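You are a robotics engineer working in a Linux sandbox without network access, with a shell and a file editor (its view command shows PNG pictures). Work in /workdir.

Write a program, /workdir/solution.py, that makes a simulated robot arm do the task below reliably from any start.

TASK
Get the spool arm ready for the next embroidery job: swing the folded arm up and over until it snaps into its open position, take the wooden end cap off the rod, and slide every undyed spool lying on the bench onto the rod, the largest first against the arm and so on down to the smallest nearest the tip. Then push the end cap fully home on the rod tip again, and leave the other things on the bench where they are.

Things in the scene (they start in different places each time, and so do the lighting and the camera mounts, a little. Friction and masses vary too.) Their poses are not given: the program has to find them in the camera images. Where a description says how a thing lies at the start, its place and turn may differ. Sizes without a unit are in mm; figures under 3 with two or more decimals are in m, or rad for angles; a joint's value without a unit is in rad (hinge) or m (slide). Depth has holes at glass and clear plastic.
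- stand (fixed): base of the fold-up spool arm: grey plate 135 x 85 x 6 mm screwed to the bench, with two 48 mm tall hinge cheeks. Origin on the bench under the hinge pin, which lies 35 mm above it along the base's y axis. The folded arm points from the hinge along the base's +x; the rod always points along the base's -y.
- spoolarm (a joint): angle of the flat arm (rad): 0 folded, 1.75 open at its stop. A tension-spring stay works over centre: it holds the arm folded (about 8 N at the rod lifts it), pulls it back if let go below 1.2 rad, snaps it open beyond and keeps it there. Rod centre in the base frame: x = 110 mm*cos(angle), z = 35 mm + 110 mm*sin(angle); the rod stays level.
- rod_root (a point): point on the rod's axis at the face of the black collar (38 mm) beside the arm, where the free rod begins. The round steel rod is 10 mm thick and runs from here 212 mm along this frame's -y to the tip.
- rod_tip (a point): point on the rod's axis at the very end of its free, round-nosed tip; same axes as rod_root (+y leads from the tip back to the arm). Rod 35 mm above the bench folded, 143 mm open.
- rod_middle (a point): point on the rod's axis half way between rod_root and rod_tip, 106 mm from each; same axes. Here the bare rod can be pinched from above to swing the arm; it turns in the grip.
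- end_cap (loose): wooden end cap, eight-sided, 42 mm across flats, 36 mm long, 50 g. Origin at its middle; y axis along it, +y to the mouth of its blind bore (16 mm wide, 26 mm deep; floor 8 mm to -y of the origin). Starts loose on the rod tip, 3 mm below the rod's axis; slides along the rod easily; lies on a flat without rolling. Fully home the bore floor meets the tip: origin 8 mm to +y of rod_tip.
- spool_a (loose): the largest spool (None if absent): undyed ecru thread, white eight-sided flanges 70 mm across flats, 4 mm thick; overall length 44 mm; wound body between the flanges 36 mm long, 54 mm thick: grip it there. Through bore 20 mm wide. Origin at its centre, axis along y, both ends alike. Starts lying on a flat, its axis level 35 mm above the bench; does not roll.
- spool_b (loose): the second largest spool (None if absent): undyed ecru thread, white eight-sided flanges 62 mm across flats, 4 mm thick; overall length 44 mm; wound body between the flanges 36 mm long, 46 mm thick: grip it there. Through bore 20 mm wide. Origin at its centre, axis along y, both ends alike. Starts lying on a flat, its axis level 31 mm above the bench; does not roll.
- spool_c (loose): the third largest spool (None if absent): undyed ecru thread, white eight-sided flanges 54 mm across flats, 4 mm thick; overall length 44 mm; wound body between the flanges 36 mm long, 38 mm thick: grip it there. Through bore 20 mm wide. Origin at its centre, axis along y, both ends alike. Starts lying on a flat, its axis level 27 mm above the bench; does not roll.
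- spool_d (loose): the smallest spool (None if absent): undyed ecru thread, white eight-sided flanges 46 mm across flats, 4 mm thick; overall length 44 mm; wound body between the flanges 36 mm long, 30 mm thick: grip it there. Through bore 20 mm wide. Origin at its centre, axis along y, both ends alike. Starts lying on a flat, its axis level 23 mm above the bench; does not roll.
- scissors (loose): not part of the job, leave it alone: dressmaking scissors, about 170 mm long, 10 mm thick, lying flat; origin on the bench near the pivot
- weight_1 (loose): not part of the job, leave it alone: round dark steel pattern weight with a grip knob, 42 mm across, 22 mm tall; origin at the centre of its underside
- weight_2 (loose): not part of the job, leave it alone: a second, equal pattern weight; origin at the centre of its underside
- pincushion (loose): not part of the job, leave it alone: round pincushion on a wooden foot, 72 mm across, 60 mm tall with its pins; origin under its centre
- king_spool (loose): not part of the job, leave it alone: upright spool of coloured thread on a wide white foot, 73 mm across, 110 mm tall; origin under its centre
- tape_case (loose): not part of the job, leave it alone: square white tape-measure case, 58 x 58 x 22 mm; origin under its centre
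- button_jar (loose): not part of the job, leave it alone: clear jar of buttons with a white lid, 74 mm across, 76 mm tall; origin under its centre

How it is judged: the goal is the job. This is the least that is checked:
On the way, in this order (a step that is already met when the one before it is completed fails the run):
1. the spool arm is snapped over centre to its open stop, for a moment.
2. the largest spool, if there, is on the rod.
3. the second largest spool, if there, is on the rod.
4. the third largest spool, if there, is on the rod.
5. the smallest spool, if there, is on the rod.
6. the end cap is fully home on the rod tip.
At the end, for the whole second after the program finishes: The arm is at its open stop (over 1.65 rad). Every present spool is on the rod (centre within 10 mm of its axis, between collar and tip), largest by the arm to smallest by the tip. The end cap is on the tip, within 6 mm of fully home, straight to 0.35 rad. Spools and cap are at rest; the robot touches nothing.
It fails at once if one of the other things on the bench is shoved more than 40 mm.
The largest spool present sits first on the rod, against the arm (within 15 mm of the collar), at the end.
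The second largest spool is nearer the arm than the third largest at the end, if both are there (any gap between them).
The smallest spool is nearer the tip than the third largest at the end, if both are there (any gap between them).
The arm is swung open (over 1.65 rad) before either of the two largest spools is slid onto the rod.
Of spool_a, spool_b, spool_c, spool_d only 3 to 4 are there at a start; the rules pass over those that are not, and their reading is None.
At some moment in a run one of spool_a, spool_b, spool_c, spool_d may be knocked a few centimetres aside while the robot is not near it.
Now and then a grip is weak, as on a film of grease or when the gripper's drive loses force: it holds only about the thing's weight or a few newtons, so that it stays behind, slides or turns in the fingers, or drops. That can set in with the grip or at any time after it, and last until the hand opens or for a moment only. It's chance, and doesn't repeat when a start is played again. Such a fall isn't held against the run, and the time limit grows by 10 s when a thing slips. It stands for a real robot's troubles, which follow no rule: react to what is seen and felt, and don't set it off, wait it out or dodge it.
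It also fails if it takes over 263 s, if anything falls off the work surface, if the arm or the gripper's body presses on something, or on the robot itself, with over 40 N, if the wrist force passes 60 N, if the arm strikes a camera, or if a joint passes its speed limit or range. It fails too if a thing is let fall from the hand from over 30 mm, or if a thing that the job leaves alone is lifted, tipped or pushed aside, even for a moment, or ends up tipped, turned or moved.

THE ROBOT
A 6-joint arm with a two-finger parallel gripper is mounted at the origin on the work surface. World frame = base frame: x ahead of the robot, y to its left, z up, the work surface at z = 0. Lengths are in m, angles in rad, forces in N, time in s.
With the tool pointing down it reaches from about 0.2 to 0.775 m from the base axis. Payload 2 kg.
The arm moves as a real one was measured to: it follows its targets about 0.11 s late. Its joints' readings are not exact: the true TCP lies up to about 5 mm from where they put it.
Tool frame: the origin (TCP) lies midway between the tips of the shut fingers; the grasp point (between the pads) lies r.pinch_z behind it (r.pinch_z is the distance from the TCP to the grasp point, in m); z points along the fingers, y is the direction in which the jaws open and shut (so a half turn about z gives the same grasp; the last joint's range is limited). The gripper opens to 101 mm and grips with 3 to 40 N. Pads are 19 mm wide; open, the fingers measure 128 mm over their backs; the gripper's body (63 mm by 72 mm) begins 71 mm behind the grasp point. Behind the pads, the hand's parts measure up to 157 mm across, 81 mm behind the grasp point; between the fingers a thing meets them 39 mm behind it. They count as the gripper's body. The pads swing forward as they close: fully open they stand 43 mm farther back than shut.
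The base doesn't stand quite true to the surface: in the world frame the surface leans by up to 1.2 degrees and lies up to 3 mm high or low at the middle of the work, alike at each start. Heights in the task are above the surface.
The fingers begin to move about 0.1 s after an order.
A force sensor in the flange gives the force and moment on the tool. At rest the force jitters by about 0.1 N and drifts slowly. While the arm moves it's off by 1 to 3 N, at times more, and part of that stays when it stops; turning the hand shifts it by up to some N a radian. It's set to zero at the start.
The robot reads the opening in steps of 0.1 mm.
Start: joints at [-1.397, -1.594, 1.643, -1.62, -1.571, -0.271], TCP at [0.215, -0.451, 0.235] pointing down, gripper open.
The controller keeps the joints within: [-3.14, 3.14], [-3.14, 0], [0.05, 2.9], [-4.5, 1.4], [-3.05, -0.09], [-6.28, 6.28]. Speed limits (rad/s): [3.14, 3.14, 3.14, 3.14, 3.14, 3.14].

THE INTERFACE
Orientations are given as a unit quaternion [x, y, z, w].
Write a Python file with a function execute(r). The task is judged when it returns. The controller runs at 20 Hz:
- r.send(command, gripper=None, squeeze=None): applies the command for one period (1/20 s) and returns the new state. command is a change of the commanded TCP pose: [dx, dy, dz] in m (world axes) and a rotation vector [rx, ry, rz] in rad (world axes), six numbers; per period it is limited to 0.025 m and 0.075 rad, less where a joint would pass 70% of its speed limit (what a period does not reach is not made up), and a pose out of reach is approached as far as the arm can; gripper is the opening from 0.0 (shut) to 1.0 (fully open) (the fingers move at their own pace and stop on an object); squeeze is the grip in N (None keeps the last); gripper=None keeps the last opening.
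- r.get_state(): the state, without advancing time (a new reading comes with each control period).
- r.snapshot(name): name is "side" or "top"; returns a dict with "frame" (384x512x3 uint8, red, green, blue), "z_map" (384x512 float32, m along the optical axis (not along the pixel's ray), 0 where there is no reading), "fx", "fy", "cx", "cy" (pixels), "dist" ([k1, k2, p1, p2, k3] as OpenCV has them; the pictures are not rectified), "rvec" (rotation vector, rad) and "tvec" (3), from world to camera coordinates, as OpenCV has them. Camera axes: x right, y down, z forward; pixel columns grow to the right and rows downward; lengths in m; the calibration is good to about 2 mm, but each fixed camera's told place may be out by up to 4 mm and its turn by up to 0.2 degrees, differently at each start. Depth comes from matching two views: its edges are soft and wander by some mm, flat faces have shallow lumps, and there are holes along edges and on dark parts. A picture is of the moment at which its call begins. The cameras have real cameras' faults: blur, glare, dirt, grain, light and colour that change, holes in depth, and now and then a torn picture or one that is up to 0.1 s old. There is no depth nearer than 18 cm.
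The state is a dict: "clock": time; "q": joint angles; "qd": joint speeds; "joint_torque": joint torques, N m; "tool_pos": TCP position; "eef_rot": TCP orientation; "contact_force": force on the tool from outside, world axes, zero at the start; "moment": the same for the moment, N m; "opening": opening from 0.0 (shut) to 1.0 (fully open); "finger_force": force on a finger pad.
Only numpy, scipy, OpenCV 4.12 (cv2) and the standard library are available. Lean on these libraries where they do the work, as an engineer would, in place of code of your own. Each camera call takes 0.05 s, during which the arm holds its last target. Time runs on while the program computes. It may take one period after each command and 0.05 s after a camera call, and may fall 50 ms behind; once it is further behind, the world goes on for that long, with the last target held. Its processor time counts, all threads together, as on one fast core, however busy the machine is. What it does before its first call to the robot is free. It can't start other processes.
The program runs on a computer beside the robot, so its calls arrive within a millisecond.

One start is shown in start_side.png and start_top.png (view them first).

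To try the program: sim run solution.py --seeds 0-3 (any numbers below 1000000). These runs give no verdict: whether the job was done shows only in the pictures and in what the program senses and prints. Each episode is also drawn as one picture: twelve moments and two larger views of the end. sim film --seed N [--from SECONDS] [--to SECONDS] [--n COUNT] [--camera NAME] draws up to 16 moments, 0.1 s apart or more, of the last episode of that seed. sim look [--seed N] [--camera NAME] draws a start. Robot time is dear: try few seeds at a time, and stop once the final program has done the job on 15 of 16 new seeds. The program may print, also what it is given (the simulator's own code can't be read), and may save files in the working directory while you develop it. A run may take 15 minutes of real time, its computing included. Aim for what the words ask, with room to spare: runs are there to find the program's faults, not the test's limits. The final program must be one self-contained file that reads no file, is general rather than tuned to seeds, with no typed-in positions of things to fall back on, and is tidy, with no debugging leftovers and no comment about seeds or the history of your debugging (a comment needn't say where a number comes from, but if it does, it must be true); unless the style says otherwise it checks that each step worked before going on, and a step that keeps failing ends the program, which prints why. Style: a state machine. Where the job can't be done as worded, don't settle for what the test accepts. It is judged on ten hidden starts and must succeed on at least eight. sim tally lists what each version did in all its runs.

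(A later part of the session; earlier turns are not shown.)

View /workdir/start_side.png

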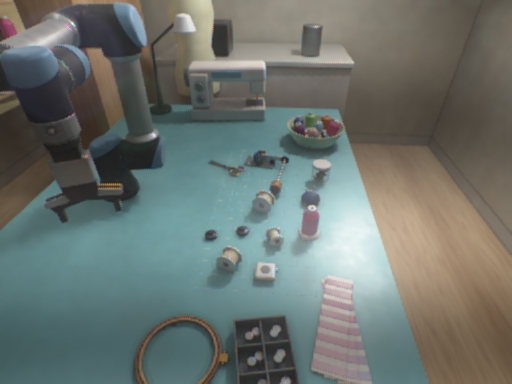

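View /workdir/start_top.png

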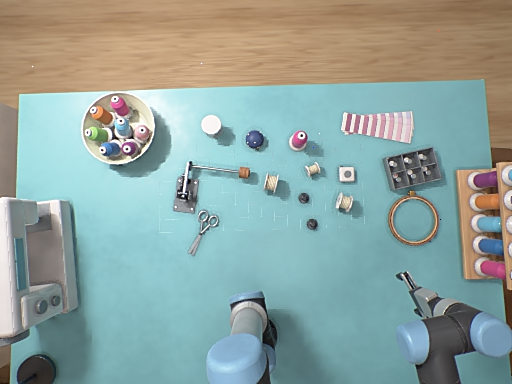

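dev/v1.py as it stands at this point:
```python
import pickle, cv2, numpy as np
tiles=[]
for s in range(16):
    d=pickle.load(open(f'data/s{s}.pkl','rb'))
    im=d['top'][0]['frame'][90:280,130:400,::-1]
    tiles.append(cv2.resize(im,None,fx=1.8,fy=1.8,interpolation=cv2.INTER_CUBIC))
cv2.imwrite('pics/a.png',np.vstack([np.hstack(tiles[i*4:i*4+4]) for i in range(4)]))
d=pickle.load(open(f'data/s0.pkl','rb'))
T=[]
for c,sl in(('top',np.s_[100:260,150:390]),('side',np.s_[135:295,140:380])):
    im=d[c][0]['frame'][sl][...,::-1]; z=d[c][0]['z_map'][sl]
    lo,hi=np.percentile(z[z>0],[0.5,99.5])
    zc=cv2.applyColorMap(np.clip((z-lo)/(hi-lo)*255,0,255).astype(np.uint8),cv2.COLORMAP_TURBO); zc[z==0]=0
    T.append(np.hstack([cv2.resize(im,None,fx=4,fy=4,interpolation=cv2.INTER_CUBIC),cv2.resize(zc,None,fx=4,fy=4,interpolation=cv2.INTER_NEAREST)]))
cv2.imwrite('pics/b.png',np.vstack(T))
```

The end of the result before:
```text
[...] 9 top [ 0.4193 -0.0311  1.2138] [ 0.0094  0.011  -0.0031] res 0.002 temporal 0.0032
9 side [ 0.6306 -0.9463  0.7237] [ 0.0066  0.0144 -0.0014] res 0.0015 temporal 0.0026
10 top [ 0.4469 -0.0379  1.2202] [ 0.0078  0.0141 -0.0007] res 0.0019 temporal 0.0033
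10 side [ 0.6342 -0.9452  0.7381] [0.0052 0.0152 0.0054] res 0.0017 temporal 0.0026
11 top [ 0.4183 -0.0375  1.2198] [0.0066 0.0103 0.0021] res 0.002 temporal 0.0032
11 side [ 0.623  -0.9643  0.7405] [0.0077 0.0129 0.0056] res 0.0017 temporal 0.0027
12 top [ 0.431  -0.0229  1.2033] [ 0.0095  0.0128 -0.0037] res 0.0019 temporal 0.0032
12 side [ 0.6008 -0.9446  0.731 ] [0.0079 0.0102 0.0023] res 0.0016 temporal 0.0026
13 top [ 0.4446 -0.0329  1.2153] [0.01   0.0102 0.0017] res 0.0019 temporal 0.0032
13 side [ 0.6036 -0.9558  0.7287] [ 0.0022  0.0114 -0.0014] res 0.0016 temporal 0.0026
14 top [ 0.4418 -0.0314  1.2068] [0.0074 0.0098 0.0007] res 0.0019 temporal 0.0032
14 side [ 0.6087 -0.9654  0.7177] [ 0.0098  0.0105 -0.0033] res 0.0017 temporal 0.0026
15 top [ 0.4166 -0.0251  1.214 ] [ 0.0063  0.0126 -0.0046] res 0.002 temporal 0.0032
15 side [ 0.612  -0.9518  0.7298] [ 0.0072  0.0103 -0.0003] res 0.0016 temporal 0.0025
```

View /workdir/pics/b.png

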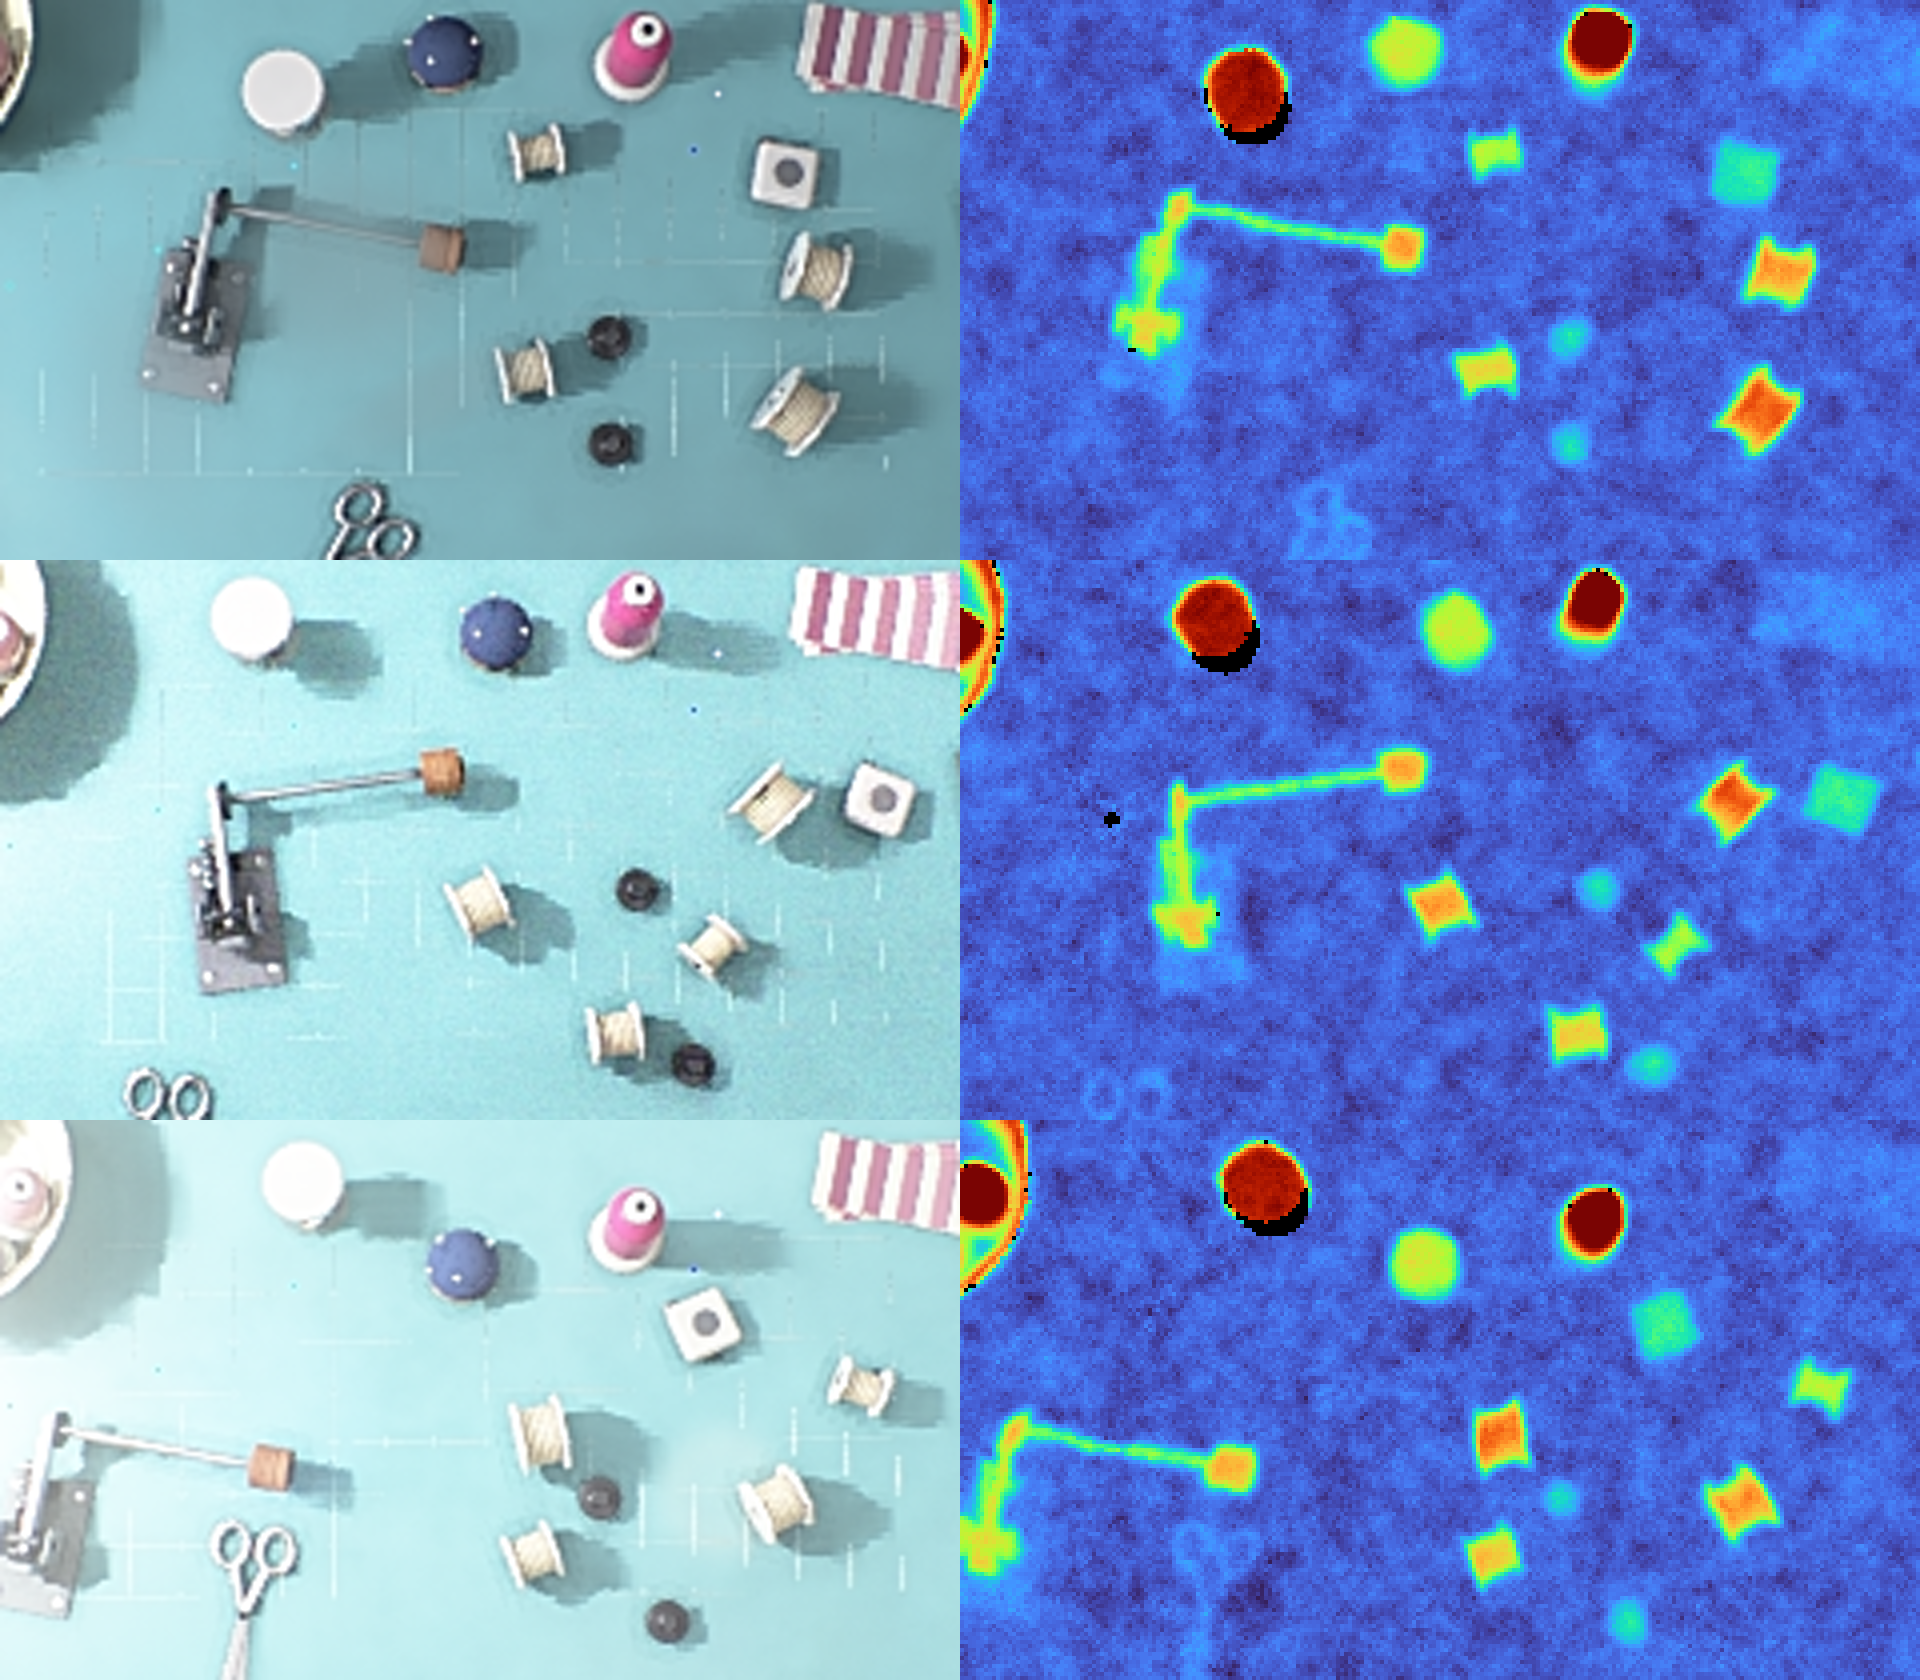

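```bash
cd /workdir; cat > dev/p0_head.py <<'E'
"""Open the spool arm, take off its end cap, thread the spools by size and refit the cap.

The top camera finds things to a few millimetres; the bench and the rod are then located
by touch, which also ties the camera to the robot. All planning is done in the bench frame
(z = 0 on the bench, z along its normal). The job is a state machine: see class Job.
"""
from dataclasses import dataclass, replace

import cv2
import numpy as np
from scipy import ndimage, optimize
from scipy.spatial import cKDTree
from scipy.spatial.transform import Rotation

MM = 1e-3
UP = np.array([0.0, 0.0, 1.0])

# The spool arm.
HINGE_HEIGHT = 35 * MM
ARM_LENGTH = 110 * MM
OPEN_ANGLE = 1.75
ROD_LENGTH = 212 * MM
ROD_RADIUS = 5 * MM
CAP_HOME = ROD_LENGTH - 8 * MM      # from the collar to the middle of the cap when it is home
CAP_SAG = 3 * MM                    # the loose cap hangs this far below the rod's axis
SPOOL_SAG = 5 * MM
FLANGE = 4 * MM


@dataclass(frozen=True)
class Kind:
    """Shape of a spool or of the cap."""
    name: str
    across: float       # across the flats
    body: float         # thickness where it is gripped
    length: float

    def prisms(self):
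        """(sides, half width, from, to) of the prisms along the axis that make up the shape."""
        end = self.length / 2
        if self.body == self.across:
            return [(8, self.across / 2, -end, end)]
        return [(16, self.body / 2, -end + FLANGE, end - FLANGE),
                (8, self.across / 2, -end, -end + FLANGE), (8, self.across / 2, end - FLANGE, end)]


SPOOLS = [Kind("spool_" + letter, across * MM, (across - 16) * MM, 44 * MM)
          for letter, across in zip("abcd", (70, 62, 54, 46))]
CAP = Kind("end_cap", 42 * MM, 42 * MM, 36 * MM)


def heading(yaw):
    return np.array([np.cos(yaw), np.sin(yaw), 0.0])


def unit(v):
    return v / np.linalg.norm(v)


@dataclass
class Thing:
    """A spool or the cap, lying on a flat with its axis along yaw, or standing on an end."""
    kind: Kind
    centre: np.ndarray
    yaw: float
    upright: bool = False
    misfit: float = 0.0

    @property
    def axis(self):
        return UP if self.upright else heading(self.yaw)

    @property
    def frame(self):
        """Columns: level normal of a flat, the axis, normal of the flat square to the first."""
        side = np.cross(heading(self.yaw), UP)
        return np.column_stack([side, self.axis, np.cross(side, self.axis)])

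    @staticmethod
    def on_bench(kind, xy, yaw, upright=False):
        height = (kind.length if upright else kind.across) / 2
        return Thing(kind, np.array([xy[0], xy[1], height]), yaw, upright)


@dataclass
class Rod:
    """The rod: a point at the collar's face and the direction from there to the tip."""
    root: np.ndarray
    out: np.ndarray

    @property
    def side(self):
        """The way the folded arm points from its hinge."""
        return np.cross(UP, self.out)

    def at(self, distance):
        return self.root + distance * self.out

    def swung(self, angle):
        """Where this rod, if folded, is at the given angle of the arm."""
        return Rod(self.root + ARM_LENGTH * ((np.cos(angle) - 1) * self.side + np.sin(angle) * UP), self.out)


class Failed(Exception):
    """A step did not work."""


E
cat > dev/p1_vision.py <<'E'
# ---------------------------------------------------------------------------------- vision

def in_reach(points):
    """Mask of the points on the part of the bench ahead of the robot where the job is done."""
    radius = np.hypot(points[..., 0], points[..., 1])
    return (radius > 0.25) & (radius < 0.77) & (points[..., 0] > 0.2) & (np.abs(points[..., 1]) < 0.45)


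def plane_frame(slope_x, slope_y, height):
    """Rotation and origin of the frame that lies in the plane z = slope_x x + slope_y y + height."""
    normal = unit(np.array([-slope_x, -slope_y, 1.0]))
    return Rotation.from_rotvec(np.cross(UP, normal)), np.array([0.0, 0.0, height])


class Camera:
    """A fixed camera whose pixel rays are expressed in the bench frame."""

    def __init__(self, robot, name):
        self.robot, self.name = robot, name
        shot = robot.snapshot(name)
        rows, cols = shot["z_map"].shape
        matrix = np.array([[shot["fx"], 0, shot["cx"]], [0, shot["fy"], shot["cy"]], [0, 0, 1]])
        pixels = np.stack(np.meshgrid(np.arange(cols), np.arange(rows)), -1).astype(np.float32)
        plane = cv2.undistortPoints(pixels.reshape(-1, 1, 2), matrix, np.asarray(shot["dist"]))
        to_camera = Rotation.from_rotvec(np.ravel(shot["rvec"])).as_matrix()
        self.rays = np.dstack([plane.reshape(rows, cols, 2), np.ones((rows, cols))]) @ to_camera
        self.origin = -to_camera.T @ np.ravel(shot["tvec"])
        self.plane = self._fit_bench()
        lean, offset = plane_frame(*self.plane)
        self.rays = self.rays @ lean.as_matrix()
        self.origin = lean.inv().apply(self.origin - offset)

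    def _fit_bench(self):
        points = self.capture(3)[1]
        points = points[in_reach(points) & (np.abs(points[..., 2]) < 0.025)][::3]
        design = np.column_stack([points[:, :2], np.ones(len(points))])
        keep = np.ones(len(points), bool)
        for _ in range(5):
            plane = np.linalg.lstsq(design[keep], points[keep, 2], rcond=None)[0]
            error = points[:, 2] - design @ plane
            keep = np.abs(error) < 2.5 * error[keep].std()
        return plane

    def capture(self, frames):
        """Mean colour and mean 3-D point (NaN without depth) of each pixel."""
        shots = [self.robot.snapshot(self.name) for _ in range(frames)]
        colour = sum(shot["frame"].astype(np.float32) for shot in shots) / frames
        count = sum((shot["z_map"] > 0).astype(np.float32) for shot in shots)
        depth = sum(shot["z_map"] for shot in shots) / np.where(count > 0, count, np.nan)
        return colour, self.origin + self.rays * depth[..., None]

    def pixel(self, point):
        """Row and column at which a point is seen."""
        coarse = self.rays[::4, ::4]
        cosine = coarse @ unit(point - self.origin) / np.linalg.norm(coarse, axis=2)
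        return 4 * np.array(np.unravel_index(np.argmax(cosine), cosine.shape))


def cast(thing, origin, rays):
    """Height at which each ray meets the thing (0 if it misses), and masks of body and flanges."""
    frame = thing.frame
    start, rays = (origin - thing.centre) @ frame, rays @ frame.astype(np.float32)
    hits = []
    for sides, half, low, high in thing.kind.prisms():
        turn = np.arange(sides // 2) * 2 * np.pi / sides
        normals = np.vstack([np.column_stack([np.cos(turn), 0 * turn, np.sin(turn)]), [0, 1, 0]])
        middle = np.append(0 * turn, (low + high) / 2) - normals @ start
        halves = np.append(0 * turn + half, (high - low) / 2)
        pace = 1 / (normals.astype(np.float32) @ rays.T + np.float32(1e-9))
        to_middle = middle.astype(np.float32)[:, None] * pace
        to_face = halves.astype(np.float32)[:, None] * np.abs(pace)
        enter, leave = (to_middle - to_face).max(0), (to_middle + to_face).min(0)
        hits.append(np.where(enter < leave, enter, np.inf))
    first = np.min(hits, 0)
    hit = np.isfinite(first)
    height = np.where(hit, origin[2] + np.where(hit, first, 0) * (rays @ frame[2]), 0)
    body = hit & (hits[0] == first)
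    return np.stack([height, body, hit & ~body], -1).astype(np.float32)


class Patch:
    """The pixels of a view round one point, against which rendered things are matched."""
    HALF = 15

    def __init__(self, view, point):
        row, col = np.clip(view.camera.pixel(point), self.HALF, np.array(view.height.shape) - self.HALF)
        window = np.s_[row - self.HALF:row + self.HALF, col - self.HALF:col + self.HALF]
        self.origin = view.camera.origin
        self.rays = view.camera.rays[window].astype(np.float32)
        self.fine_rays = cv2.resize(self.rays, None, fx=2, fy=2, interpolation=cv2.INTER_LINEAR)
        self.height = view.height[window].ravel()
        self.redness = view.redness[window].ravel()
        self.near = np.linalg.norm(view.points[window][..., :2] - point[:2], axis=2).ravel() < 50 * MM

    def render(self, thing, fine):
        rays = self.fine_rays if fine else self.rays
        image = cast(thing, self.origin, rays.reshape(-1, 3)).reshape(rays.shape)
        image = cv2.GaussianBlur(image, (0, 0), 1.4 if fine else 0.7)
        return cv2.resize(image, self.rays.shape[:2], interpolation=cv2.INTER_AREA).reshape(-1, 3)[self.near]

    def residuals(self, thing, fine=True):
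        """Differences in height and in hue, each in units of its usual scatter."""
        image = self.render(thing, fine)
        redness = self.redness[self.near]
        design = np.column_stack([image[:, 1:], np.ones(len(image))])
        hue_error = redness - design @ np.linalg.lstsq(design, redness, rcond=None)[0]
        return np.concatenate([(self.height[self.near] - image[:, 0]) / (8 * MM),
                               hue_error / (0.35 * redness.std() + 0.01)])

    def misfit(self, thing, fine=True):
        return float(np.mean(np.log1p(self.residuals(thing, fine) ** 2)))

    def refine(self, thing, fixed_yaw=False):
        def moved(p):
            yaw = thing.yaw if fixed_yaw else thing.yaw + 0.04 * p[2]
            return replace(thing, centre=thing.centre + np.array([p[0], p[1], 0]) * MM, yaw=yaw)

        def slopes(p):
            return np.column_stack([self.residuals(moved(p + d)) - self.residuals(moved(p - d))
                                    for d in np.eye(len(p))]) / 2

        fit = optimize.least_squares(lambda p: self.residuals(moved(p)), np.zeros(2 if fixed_yaw else 3),
                                     slopes, loss="cauchy", x_scale=3.0, max_nfev=5, ftol=3e-3)
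        best = moved(fit.x)
        return replace(best, misfit=self.misfit(best))

    def best_on_bench(self, kinds, xy):
        """The best match among the given kinds, lying or standing at about xy."""
        guesses = []
        for kind in kinds:
            for upright, yaws in ((False, np.arange(12) * np.pi / 12), (True, np.arange(3) * np.pi / 12)):
                options = [Thing.on_bench(kind, xy, yaw, upright) for yaw in yaws]
                guesses.append(min((replace(t, misfit=self.misfit(t, False)) for t in options),
                                   key=lambda t: t.misfit))
        guesses.sort(key=lambda t: t.misfit)
        return min((self.refine(t) for t in guesses[:2]), key=lambda t: t.misfit)


class View:
    """One look at the bench from above."""
    MAX_MISFIT = 0.6

    def __init__(self, camera):
        self.camera = camera
        self.colour, points = camera.capture(5)
        holes = np.isnan(points[..., 2])
        self.height = np.nan_to_num(points[..., 2]).astype(np.float32)
        self.height[holes] = cv2.dilate(self.height, np.ones((3, 3)))[holes]
        along = (self.height - camera.origin[2]) / camera.rays[..., 2]
        self.points = camera.origin + camera.rays * along[..., None]
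        self.reach = in_reach(self.points)
        bench = np.median(self.colour[self.reach & (np.abs(self.height) < 4 * MM)][::7], axis=0)
        red, green, blue = np.moveaxis(self.colour + 5, 2, 0)
        self.redness = red / green
        self.bench_redness = (bench[0] + 5) / (bench[1] + 5)
        self.brightness = red / (bench[0] + 5)
        self.warmth = green / blue

    def _cores(self, mask):
        """Middle, top height and hue of each compact lump in the mask."""
        radius = cv2.distanceTransform((mask & self.reach).astype(np.uint8), cv2.DIST_L2, 5)
        radius = cv2.GaussianBlur(radius, (0, 0), 1.0)
        while radius.max() > 2.2:
            row, col = np.unravel_index(np.argmax(radius), radius.shape)
            cv2.circle(radius, (int(col), int(row)), int(radius[row, col]) + 4, 0.0, -1)
            core = np.s_[row - 2:row + 3, col - 2:col + 3]
            around = np.s_[row - 7:row + 8, col - 7:col + 8]
            yield (self.points[around][mask[around]].mean(0), np.median(self.height[core]),
                   *(np.median(image[around][mask[around]]) for image in (self.redness, self.warmth, self.brightness)))

    def spools(self):
        """The spools on the bench, largest first."""
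        found = []
        for point, top, redness, warmth, brightness in self._cores((self.height > 26 * MM) & (self.height < 85 * MM)):
            if not (top < 70 * MM and 0.9 < redness < 1.16 and warmth > 0.9 and brightness > 0.8):
                continue
            spool = Patch(self, point).best_on_bench(SPOOLS, point)
            distinct = all(np.linalg.norm(spool.centre - other.centre) > 30 * MM for other in found)
            if spool.misfit < self.MAX_MISFIT and distinct:
                found.append(spool)
        return sorted(found, key=lambda spool: -spool.kind.across)

    def cap_point(self):
        """Middle of the top of the wooden cap, wherever it is, or None."""
        wood = (self.redness > 1.14) & (self.warmth > 1.05) & (self.height > 22 * MM) & (self.height < 0.19)
        cores = list(self._cores(wood))
        return max(cores, key=lambda core: core[2])[0] if cores else None

    def cap_on_bench(self):
        point = self.cap_point()
        if point is None or point[2] > 60 * MM:
            return None
        return Patch(self, point).best_on_bench([CAP], point)

    def folded_rod(self):
        """The folded rod, placed by the cap on its tip."""
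        point = self.cap_point()
        if point is None:
            raise Failed("the end cap is not to be seen")
        offsets = self.points[np.abs(self.height - HINGE_HEIGHT) < 12 * MM][:, :2] - point[:2]
        distance = np.linalg.norm(offsets, axis=1)
        offsets = offsets[(distance > 35 * MM) & (distance < CAP_HOME - 15 * MM)]
        best = (0, None)
        for yaw in np.radians(np.arange(360)):
            along, aside = offsets @ heading(yaw)[:2], offsets @ heading(yaw + np.pi / 2)[:2]
            on_line = (along > 0) & (np.abs(aside) < 7 * MM)
            covered = len(np.unique(along[on_line] // (8 * MM))) + 0.01 * on_line.sum()
            best = max(best, (covered, offsets[on_line]), key=lambda pair: pair[0])
        if best[0] < 14:
            raise Failed("no rod leads to the end cap")
        towards_root = best[1].mean(0)
        yaw = np.arctan2(-towards_root[1], -towards_root[0])
        cap = Thing(CAP, np.array([point[0], point[1], HINGE_HEIGHT - CAP_SAG]), yaw)
        cap = Patch(self, point).refine(cap, fixed_yaw=True)
        out = unit(np.append(cap.centre[:2] - point[:2] - towards_root, 0))
        return Rod(cap.centre + CAP_SAG * UP - CAP_HOME * out, out)

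    def obstacles(self, without=None):
        """Points on top of whatever is on or over the bench, but for the given thing."""
        smooth = cv2.blur(self.height, (3, 3))
        off_colour = cv2.blur(self.redness, (3, 3)) > (self.bench_redness + 1) / 2
        ahead = (self.points[..., 0] > 0.15) & (np.abs(self.points[..., 1]) < 0.6) & (self.height < 0.22)
        points = self.points[((smooth > 7 * MM) | off_colour) & ahead & (self.height > -0.02)]
        if without is not None:
            local = np.abs((points - without.centre) @ without.frame)
            size = np.array([without.kind.across, without.kind.length, without.kind.across]) / 2
            points = points[np.any(local > size + 9 * MM, axis=1)]
        points[:, 2] = np.maximum(points[:, 2], 10 * MM)
        return points


E
cat > dev/t_vis.py <<'E'
import pickle, time, sys
exec(open('dev/p0_head.py').read()+open('dev/p1_vision.py').read())
np.set_printoptions(precision=3,suppress=True,linewidth=200)
class Fake:
    def __init__(s,d): s.d=d; s.i=0
    def snapshot(s,n): s.i+=1; return s.d[n][s.i%5]
def draw(v,things,pts=()):
    im=cv2.resize(np.clip(v.colour,0,255).astype(np.uint8)[90:280,120:400,::-1],None,fx=3,fy=3,interpolation=cv2.INTER_CUBIC)
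    rays=cv2.resize(v.camera.rays[90:280,120:400].astype(np.float32),None,fx=3,fy=3)
    for t in things:
        m=cast(t,v.camera.origin,rays.reshape(-1,3)).reshape(rays.shape)
        cv2.drawContours(im,cv2.findContours((m[...,0]>0).astype(np.uint8),cv2.RETR_EXTERNAL,cv2.CHAIN_APPROX_NONE)[0],-1,(0,0,255),1)
    for p in pts:
        c=rays@unit(p-v.camera.origin)/np.linalg.norm(rays,axis=2); r_,c_=np.unravel_index(c.argmax(),c.shape); cv2.circle(im,(int(c_),int(r_)),2,(0,255,255),-1)
    return im
if __name__=='__main__':
  T=[]
  for s in range(16):
    t0=time.process_time(); cam=Camera(Fake(pickle.load(open(f'data/s{s}.pkl','rb'))),'top'); t1=time.process_time()
    v=View(cam); t2=time.process_time(); sp=v.spools(); t3=time.process_time(); rod=v.folded_rod(); t4=time.process_time()
    print(s,'t',np.diff([t0,t1,t2,t3,t4]),'bench',round(v.bench_redness,2),rod.root,np.degrees(np.arctan2(rod.out[1],rod.out[0])).round(1))
    print('    ',[(t.kind.name[-1],t.upright,round(t.misfit,2)) for t in sp])
    if '-v' in sys.argv:
      for c in v._cores((v.height > 26 * MM) & (v.height < 85 * MM)): print('      ',c[0],np.array(c[1:]),round(Patch(v,c[0]).best_on_bench(SPOOLS,c[0]).misfit,2))
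    T.append(draw(v,sp+[Thing(CAP,rod.at(CAP_HOME)-CAP_SAG*UP,np.arctan2(rod.out[1],rod.out[0]))],[rod.root,rod.at(.1)]))
  for k in range(2): cv2.imwrite(f'pics/v{k}.png',np.vstack([np.hstack(T[k*8+i*2:k*8+i*2+2]) for i in range(4)]))
E
OMP_NUM_THREADS=1 OPENBLAS_NUM_THREADS=1 python3 dev/t_vis.py -v
```

View /workdir/pics/v1.png

```text
0 t [0.037 0.013 0.249 0.015] bench 0.73 [0.654 0.19  0.035] -101.5
     [('a', False, 0.19), ('b', False, 0.13), ('c', False, 0.2), ('d', True, 0.36), ('d', False, 0.14)]
       [ 0.457 -0.333  0.054] [0.06  1.044 1.097 1.388] 0.19
       [0.739 0.131 0.074] [0.076 1.001 0.994 1.766] 1.05
       [ 0.586 -0.361  0.046] [0.053 1.045 1.083 1.368] 0.13
       [ 0.613 -0.009  0.044] [0.054 1.145 1.089 1.133] 0.36
       [0.543 0.225 0.037] [0.044 0.914 0.944 0.757] 0.81
       [ 0.5   -0.089  0.04 ] [0.044 1.021 1.076 1.362] 0.2
       [0.605 0.218 0.035] [0.038 0.954 0.947 0.924] 1.12
       [ 0.704 -0.098  0.033] [0.036 1.042 1.095 1.391] 0.14
       [0.646 0.2   0.037] [0.044 0.916 0.953 0.734] 0.94
1 t [0.032 0.01  0.164 0.017] bench 0.71 [0.664 0.276 0.035] -80.7
     [('a', False, 0.17), ('b', False, 0.19), ('c', False, 0.15)]
       [ 0.748 -0.007  0.037] [0.041 0.843 0.723 0.712] 0.38
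       [ 0.629 -0.033  0.053] [0.062 1.009 1.042 1.524] 0.17
       [ 0.402 -0.258  0.046] [0.052 0.987 1.053 1.386] 0.19
       [0.547 0.272 0.038] [0.045 0.932 0.903 0.738] 0.77
       [0.694 0.076 0.043] [0.052 1.229 1.1   1.288] 0.41
       [ 0.581 -0.202  0.039] [0.045 1.004 1.072 1.466] 0.15
       [0.592 0.284 0.034] [0.036 0.933 0.931 1.039] 1.17
2 t [0.026 0.009 0.199 0.013] bench 0.73 [0.632 0.355 0.035] -100.5
     [('a', False, 0.16), ('b', False, 0.18), ('c', False, 0.14), ('d', False, 0.13)]
       [0.617 0.003 0.051] [0.061 1.063 1.137 1.438] 0.16
       [ 0.554 -0.306  0.047] [0.055 1.044 1.095 1.403] 0.18
       [0.593 0.155 0.044] [0.052 1.35  1.345 1.191] 0.37
       [ 0.756 -0.021  0.037] [0.042 0.861 0.699 0.587] 0.48
       [0.517 0.386 0.039] [0.046 0.985 0.939 0.597] 0.69
       [ 0.666 -0.171  0.04 ] [0.045 1.062 1.135 1.469] 0.14
       [ 0.398 -0.221  0.034] [0.038 1.052 1.116 1.382] 0.13
       [0.577 0.384 0.035] [0.038 0.99  0.942 0.955] 0.99
       [ 0.752 -0.128  0.057] [0.06  1.81  0.75  1.488] 1.04
       [0.626 0.36  0.038] [0.043 0.909 0.932 0.601] 0.85
3 t [0.024 0.008 0.186 0.017] bench 0.73 [0.681 0.217 0.035] -88.3
     [('a', False, 0.15), ('b', False, 0.14), ('c', False, 0.16), ('d', False, 0.14)]
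       [ 0.509 -0.027  0.052] [0.061 1.059 1.112 1.36 ] 0.15
       [ 0.542 -0.359  0.046] [0.052 1.043 1.09  1.384] 0.14
       [0.686 0.013 0.044] [0.052 1.315 1.241 1.019] 0.34
       [0.75  0.1   0.075] [0.075 1.005 1.016 1.777] 1.15
       [ 0.615 -0.067  0.04 ] [0.045 1.049 1.109 1.363] 0.16
       [0.567 0.224 0.036] [0.043 0.99  0.899 0.502] 0.8
       [0.622 0.233 0.032] [0.033 0.982 0.913 0.825] 1.16
       [0.677 0.219 0.036] [0.042 0.903 0.922 0.661] 0.87
       [ 0.65  -0.244  0.034] [0.035 1.056 1.105 1.425] 0.14
4 t [0.023 0.008 0.162 0.013] bench 0.73 [0.576 0.32  0.035] -100.2
     [('a', False, 0.21), ('b', False, 0.13), ('c', False, 0.19)]
       [ 0.542 -0.274  0.053] [0.062 1.04  1.098 1.335] 0.21
       [0.734 0.152 0.072] [0.075 1.012 1.012 1.853] 1.06
       [ 0.668 -0.084  0.046] [0.055 1.068 1.135 1.402] 0.13
       [0.466 0.351 0.037] [0.042 0.963 0.966 0.597] 0.69
       [0.539 0.119 0.043] [0.05  1.342 1.271 1.217] 0.31
       [ 0.408 -0.263  0.039] [0.044 1.058 1.121 1.322] 0.19
       [0.523 0.346 0.036] [0.038 0.983 0.907 0.932] 1.03
       [ 0.738 -0.153  0.056] [0.058 1.746 0.755 1.395] 1.0
       [0.57  0.329 0.038] [0.045 0.896 0.935 0.617] 0.85
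5 t [0.024 0.008 0.158 0.015] bench 0.69 [0.643 0.184 0.035] -95.7
     [('a', False, 0.19), ('b', False, 0.15), ('c', False, 0.15), ('d', False, 0.14)]
       [ 0.6   -0.221  0.052] [0.061 0.987 1.    1.406] 0.19
       [ 0.455 -0.138  0.045] [0.051 0.996 1.017 1.504] 0.15
       [ 0.622 -0.018  0.044] [0.053 1.229 1.119 1.101] 0.37
       [0.527 0.207 0.038] [0.044 0.901 0.849 0.576] 0.87
       [0.488 0.005 0.038] [0.043 1.    1.029 1.537] 0.15
       [0.586 0.207 0.034] [0.035 0.904 0.845 0.932] 1.13
       [0.707 0.014 0.034] [0.037 1.002 1.028 1.542] 0.14
       [ 0.749 -0.133  0.057] [0.058 1.408 0.73  1.154] 0.94
6 t [0.026 0.009 0.201 0.014] bench 0.74 [0.592 0.183 0.035] -94.3
     [('a', False, 0.26), ('c', False, 0.17), ('d', False, 0.12)]
       [ 0.432 -0.351  0.053] [0.062 1.067 1.071 1.349] 0.26
       [0.472 0.205 0.038] [0.045 1.027 0.911 0.64 ] 0.79
       [ 0.759 -0.027  0.038] [0.041 0.851 0.69  0.574] 0.52
       [ 0.576 -0.02   0.043] [0.051 1.396 1.322 1.165] 0.31
       [ 0.558 -0.307  0.042] [0.048 1.077 1.081 1.386] 0.17
       [0.525 0.207 0.035] [0.035 1.017 0.913 0.944] 1.12
       [ 0.486 -0.024  0.035] [0.038 1.079 1.105 1.462] 0.12
       [0.763 0.109 0.075] [0.076 1.035 0.981 1.739] 1.02
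       [0.581 0.194 0.035] [0.04  0.96  0.948 1.05 ] 0.9
7 t [0.024 0.008 0.155 0.015] bench 0.73 [0.661 0.236 0.035] -95.8
     [('a', False, 0.19), ('b', False, 0.17), ('c', False, 0.14), ('d', False, 0.12)]
       [0.736 0.089 0.074] [0.075 1.013 1.006 1.806] 1.15
       [ 0.516 -0.047  0.051] [0.06  1.066 1.124 1.412] 0.19
       [ 0.747 -0.027  0.037] [0.043 0.859 0.72  0.582] 0.46
       [0.639 0.033 0.043] [0.051 1.362 1.266 0.998] 0.34
       [ 0.552 -0.139  0.044] [0.052 1.064 1.136 1.398] 0.17
       [ 0.479 -0.191  0.04 ] [0.046 1.07  1.134 1.467] 0.14
       [0.55  0.263 0.038] [0.046 1.    0.97  0.61 ] 0.72
       [0.608 0.257 0.034] [0.035 0.985 0.974 0.769] 1.1
       [ 0.685 -0.2    0.034] [0.038 1.074 1.137 1.448] 0.12
       [ 0.744 -0.133  0.057] [0.059 1.748 0.757 1.362] 0.98
8 t [0.024 0.008 0.201 0.014] bench 0.73 [0.659 0.288 0.035] -84.6
     [('a', False, 0.19), ('b', False, 0.18), ('c', False, 0.14), ('d', False, 0.13)]
       [ 0.637 -0.229  0.052] [0.061 1.057 1.111 1.367] 0.19
       [ 0.48  -0.052  0.046] [0.055 1.067 1.109 1.361] 0.18
       [0.542 0.29  0.038] [0.045 0.994 0.925 0.571] 0.79
       [0.677 0.086 0.043] [0.051 1.377 1.284 1.138] 0.31
       [ 0.582 -0.146  0.041] [0.047 1.078 1.134 1.434] 0.14
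       [0.753 0.131 0.073] [0.074 1.025 1.042 1.826] 0.99
       [ 0.764 -0.023  0.037] [0.038 0.854 0.68  0.56 ] 0.45
       [0.594 0.301 0.033] [0.034 0.955 0.94  0.986] 1.2
       [ 0.413 -0.195  0.035] [0.039 1.067 1.119 1.449] 0.13
       [0.65  0.292 0.037] [0.043 0.919 0.936 0.583] 0.88
9 t [0.025 0.008 0.202 0.016] bench 0.75 [0.637 0.198 0.035] -84.1
     [('a', False, 0.2), ('b', False, 0.16), ('c', False, 0.17), ('d', False, 0.18)]
       [ 0.617 -0.317  0.052] [0.061 1.029 1.093 1.353] 0.2
       [ 0.526 -0.039  0.045] [0.053 1.024 1.063 1.396] 0.16
       [0.521 0.203 0.039] [0.047 0.979 0.945 0.578] 0.83
       [ 0.657 -0.005  0.043] [0.053 1.29  1.267 1.143] 0.33
       [ 0.403 -0.164  0.039] [0.045 1.034 1.075 1.373] 0.17
       [0.568 0.211 0.033] [0.035 0.99  0.941 0.942] 1.18
       [ 0.484 -0.261  0.032] [0.033 1.032 1.082 1.421] 0.18
10 t [0.024 0.008 0.165 0.013] bench 0.74 [0.661 0.27  0.035] -97.5
     [('a', False, 0.17), ('b', False, 0.19), ('c', False, 0.13), ('d', False, 0.11)]
       [ 0.623 -0.239  0.052] [0.06  1.067 1.064 1.433] 0.17
       [ 0.447 -0.303  0.046] [0.053 1.066 1.071 1.291] 0.19
       [ 0.514 -0.058  0.039] [0.046 1.058 1.076 1.393] 0.13
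       [0.635 0.066 0.044] [0.052 1.37  1.23  1.238] 0.34
       [0.555 0.298 0.037] [0.045 1.005 0.893 0.563] 0.7
       [ 0.762 -0.055  0.037] [0.039 0.869 0.657 0.567] 0.45
       [ 0.595 -0.087  0.035] [0.039 1.062 1.073 1.548] 0.11
       [0.61  0.295 0.034] [0.036 0.986 0.884 0.792] 1.04
       [0.658 0.276 0.038] [0.044 0.915 0.88  0.621] 0.88
11 t [0.025 0.008 0.306 0.012] bench 0.82 [0.556 0.376 0.035] -100.7
     [('a', False, 0.24), ('b', False, 0.2), ('b', True, 0.6), ('c', False, 0.36), ('c', False, 0.14), ('d', False, 0.14)]
       [ 0.715 -0.011  0.037] [0.04  0.894 0.779 0.677] 0.39
       [ 0.544 -0.081  0.05 ] [0.058 1.018 1.064 1.253] 0.24
       [ 0.479 -0.304  0.046] [0.053 1.019 1.066 1.262] 0.2
       [0.518 0.174 0.042] [0.051 1.155 1.092 1.168] 0.36
       [0.449 0.41  0.037] [0.042 0.979 0.987 0.943] 0.6
       [ 0.434 -0.073  0.041] [0.047 1.014 1.058 1.266] 0.14
       [ 0.591 -0.389  0.034] [0.037 1.028 1.082 1.231] 0.14
       [0.503 0.402 0.034] [0.034 1.    0.995 1.221] 0.87
       [0.549 0.382 0.038] [0.045 0.98  1.    1.159] 0.82
12 t [0.025 0.008 0.192 0.015] bench 0.74 [0.535 0.398 0.035] -97.2
     [('a', False, 0.17), ('b', False, 0.16), ('d', False, 0.14)]
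       [0.726 0.175 0.074] [0.075 1.015 0.998 1.898] 1.11
       [0.725 0.005 0.037] [0.042 0.87  0.678 0.659] 0.42
       [ 0.442 -0.004  0.051] [0.062 1.074 1.11  1.559] 0.17
       [ 0.427 -0.314  0.047] [0.053 1.075 1.081 1.322] 0.16
       [0.509 0.195 0.044] [0.053 1.408 1.262 1.137] 0.31
       [0.427 0.424 0.038] [0.043 1.017 0.923 0.686] 0.77
       [0.484 0.422 0.036] [0.039 0.973 0.958 0.992] 1.18
       [0.535 0.406 0.037] [0.044 0.964 0.95  1.167] 0.91
       [ 0.542 -0.265  0.034] [0.038 1.084 1.112 1.511] 0.14
13 t [0.023 0.008 0.189 0.013] bench 0.73 [0.647 0.223 0.035] -95.1
     [('a', False, 0.21), ('b', False, 0.13), ('c', False, 0.15), ('d', False, 0.22)]
       [ 0.589 -0.076  0.051] [0.06  1.044 1.105 1.439] 0.21
       [ 0.427 -0.162  0.045] [0.052 1.043 1.098 1.402] 0.13
       [0.628 0.02  0.044] [0.054 1.305 1.219 1.102] 0.35
       [ 0.664 -0.158  0.04 ] [0.046 1.048 1.076 1.442] 0.15
       [0.537 0.244 0.037] [0.043 0.957 0.923 0.737] 0.82
       [ 0.414 -0.262  0.035] [0.038 1.028 1.081 1.334] 0.22
       [0.587 0.246 0.034] [0.035 0.966 0.94  0.916] 1.13
       [ 0.736 -0.151  0.057] [0.057 1.549 0.784 1.183] 1.07
14 t [0.025 0.009 0.145 0.014] bench 0.72 [0.639 0.235 0.035] -81.2
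     [('a', False, 0.19), ('b', False, 0.13), ('c', False, 0.12), ('d', False, 0.15)]
       [0.729 0.052 0.076] [0.078 1.005 0.993 1.849] 1.38
       [ 0.484 -0.118  0.053] [0.062 1.053 1.106 1.387] 0.19
       [ 0.614 -0.233  0.046] [0.054 1.024 1.082 1.429] 0.13
       [0.667 0.033 0.044] [0.051 1.273 1.208 1.01 ] 0.84
       [ 0.628 -0.044  0.041] [0.047 1.04  1.1   1.511] 0.12
       [0.526 0.233 0.039] [0.047 0.968 0.936 0.619] 0.77
       [0.573 0.243 0.034] [0.039 0.962 0.913 0.753] 1.18
       [ 0.767 -0.057  0.037] [0.036 0.861 0.719 0.601] 0.38
       [0.631 0.243 0.037] [0.042 0.926 0.93  0.798] 0.86
       [ 0.382 -0.183  0.034] [0.037 1.048 1.113 1.406] 0.15
15 t [0.025 0.01  0.17  0.016] bench 0.73 [0.648 0.245 0.035] -101.2
     [('a', False, 0.15), ('b', False, 0.12), ('c', False, 0.16), ('d', False, 0.12)]
       [ 0.741 -0.007  0.037] [0.042 0.839 0.723 0.597] 0.39
       [ 0.392 -0.217  0.052] [0.06  1.047 1.122 1.43 ] 0.15
       [ 0.574 -0.236  0.047] [0.054 1.052 1.117 1.386] 0.12
       [0.538 0.278 0.039] [0.046 0.972 0.96  0.597] 0.68
       [0.606 0.046 0.045] [0.054 1.311 1.241 1.145] 0.35
       [0.463 0.018 0.041] [0.046 1.044 1.122 1.478] 0.16
       [0.582 0.273 0.033] [0.035 1.    0.932 0.771] 1.08
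       [ 0.634 -0.111  0.034] [0.037 1.045 1.118 1.502] 0.12
```

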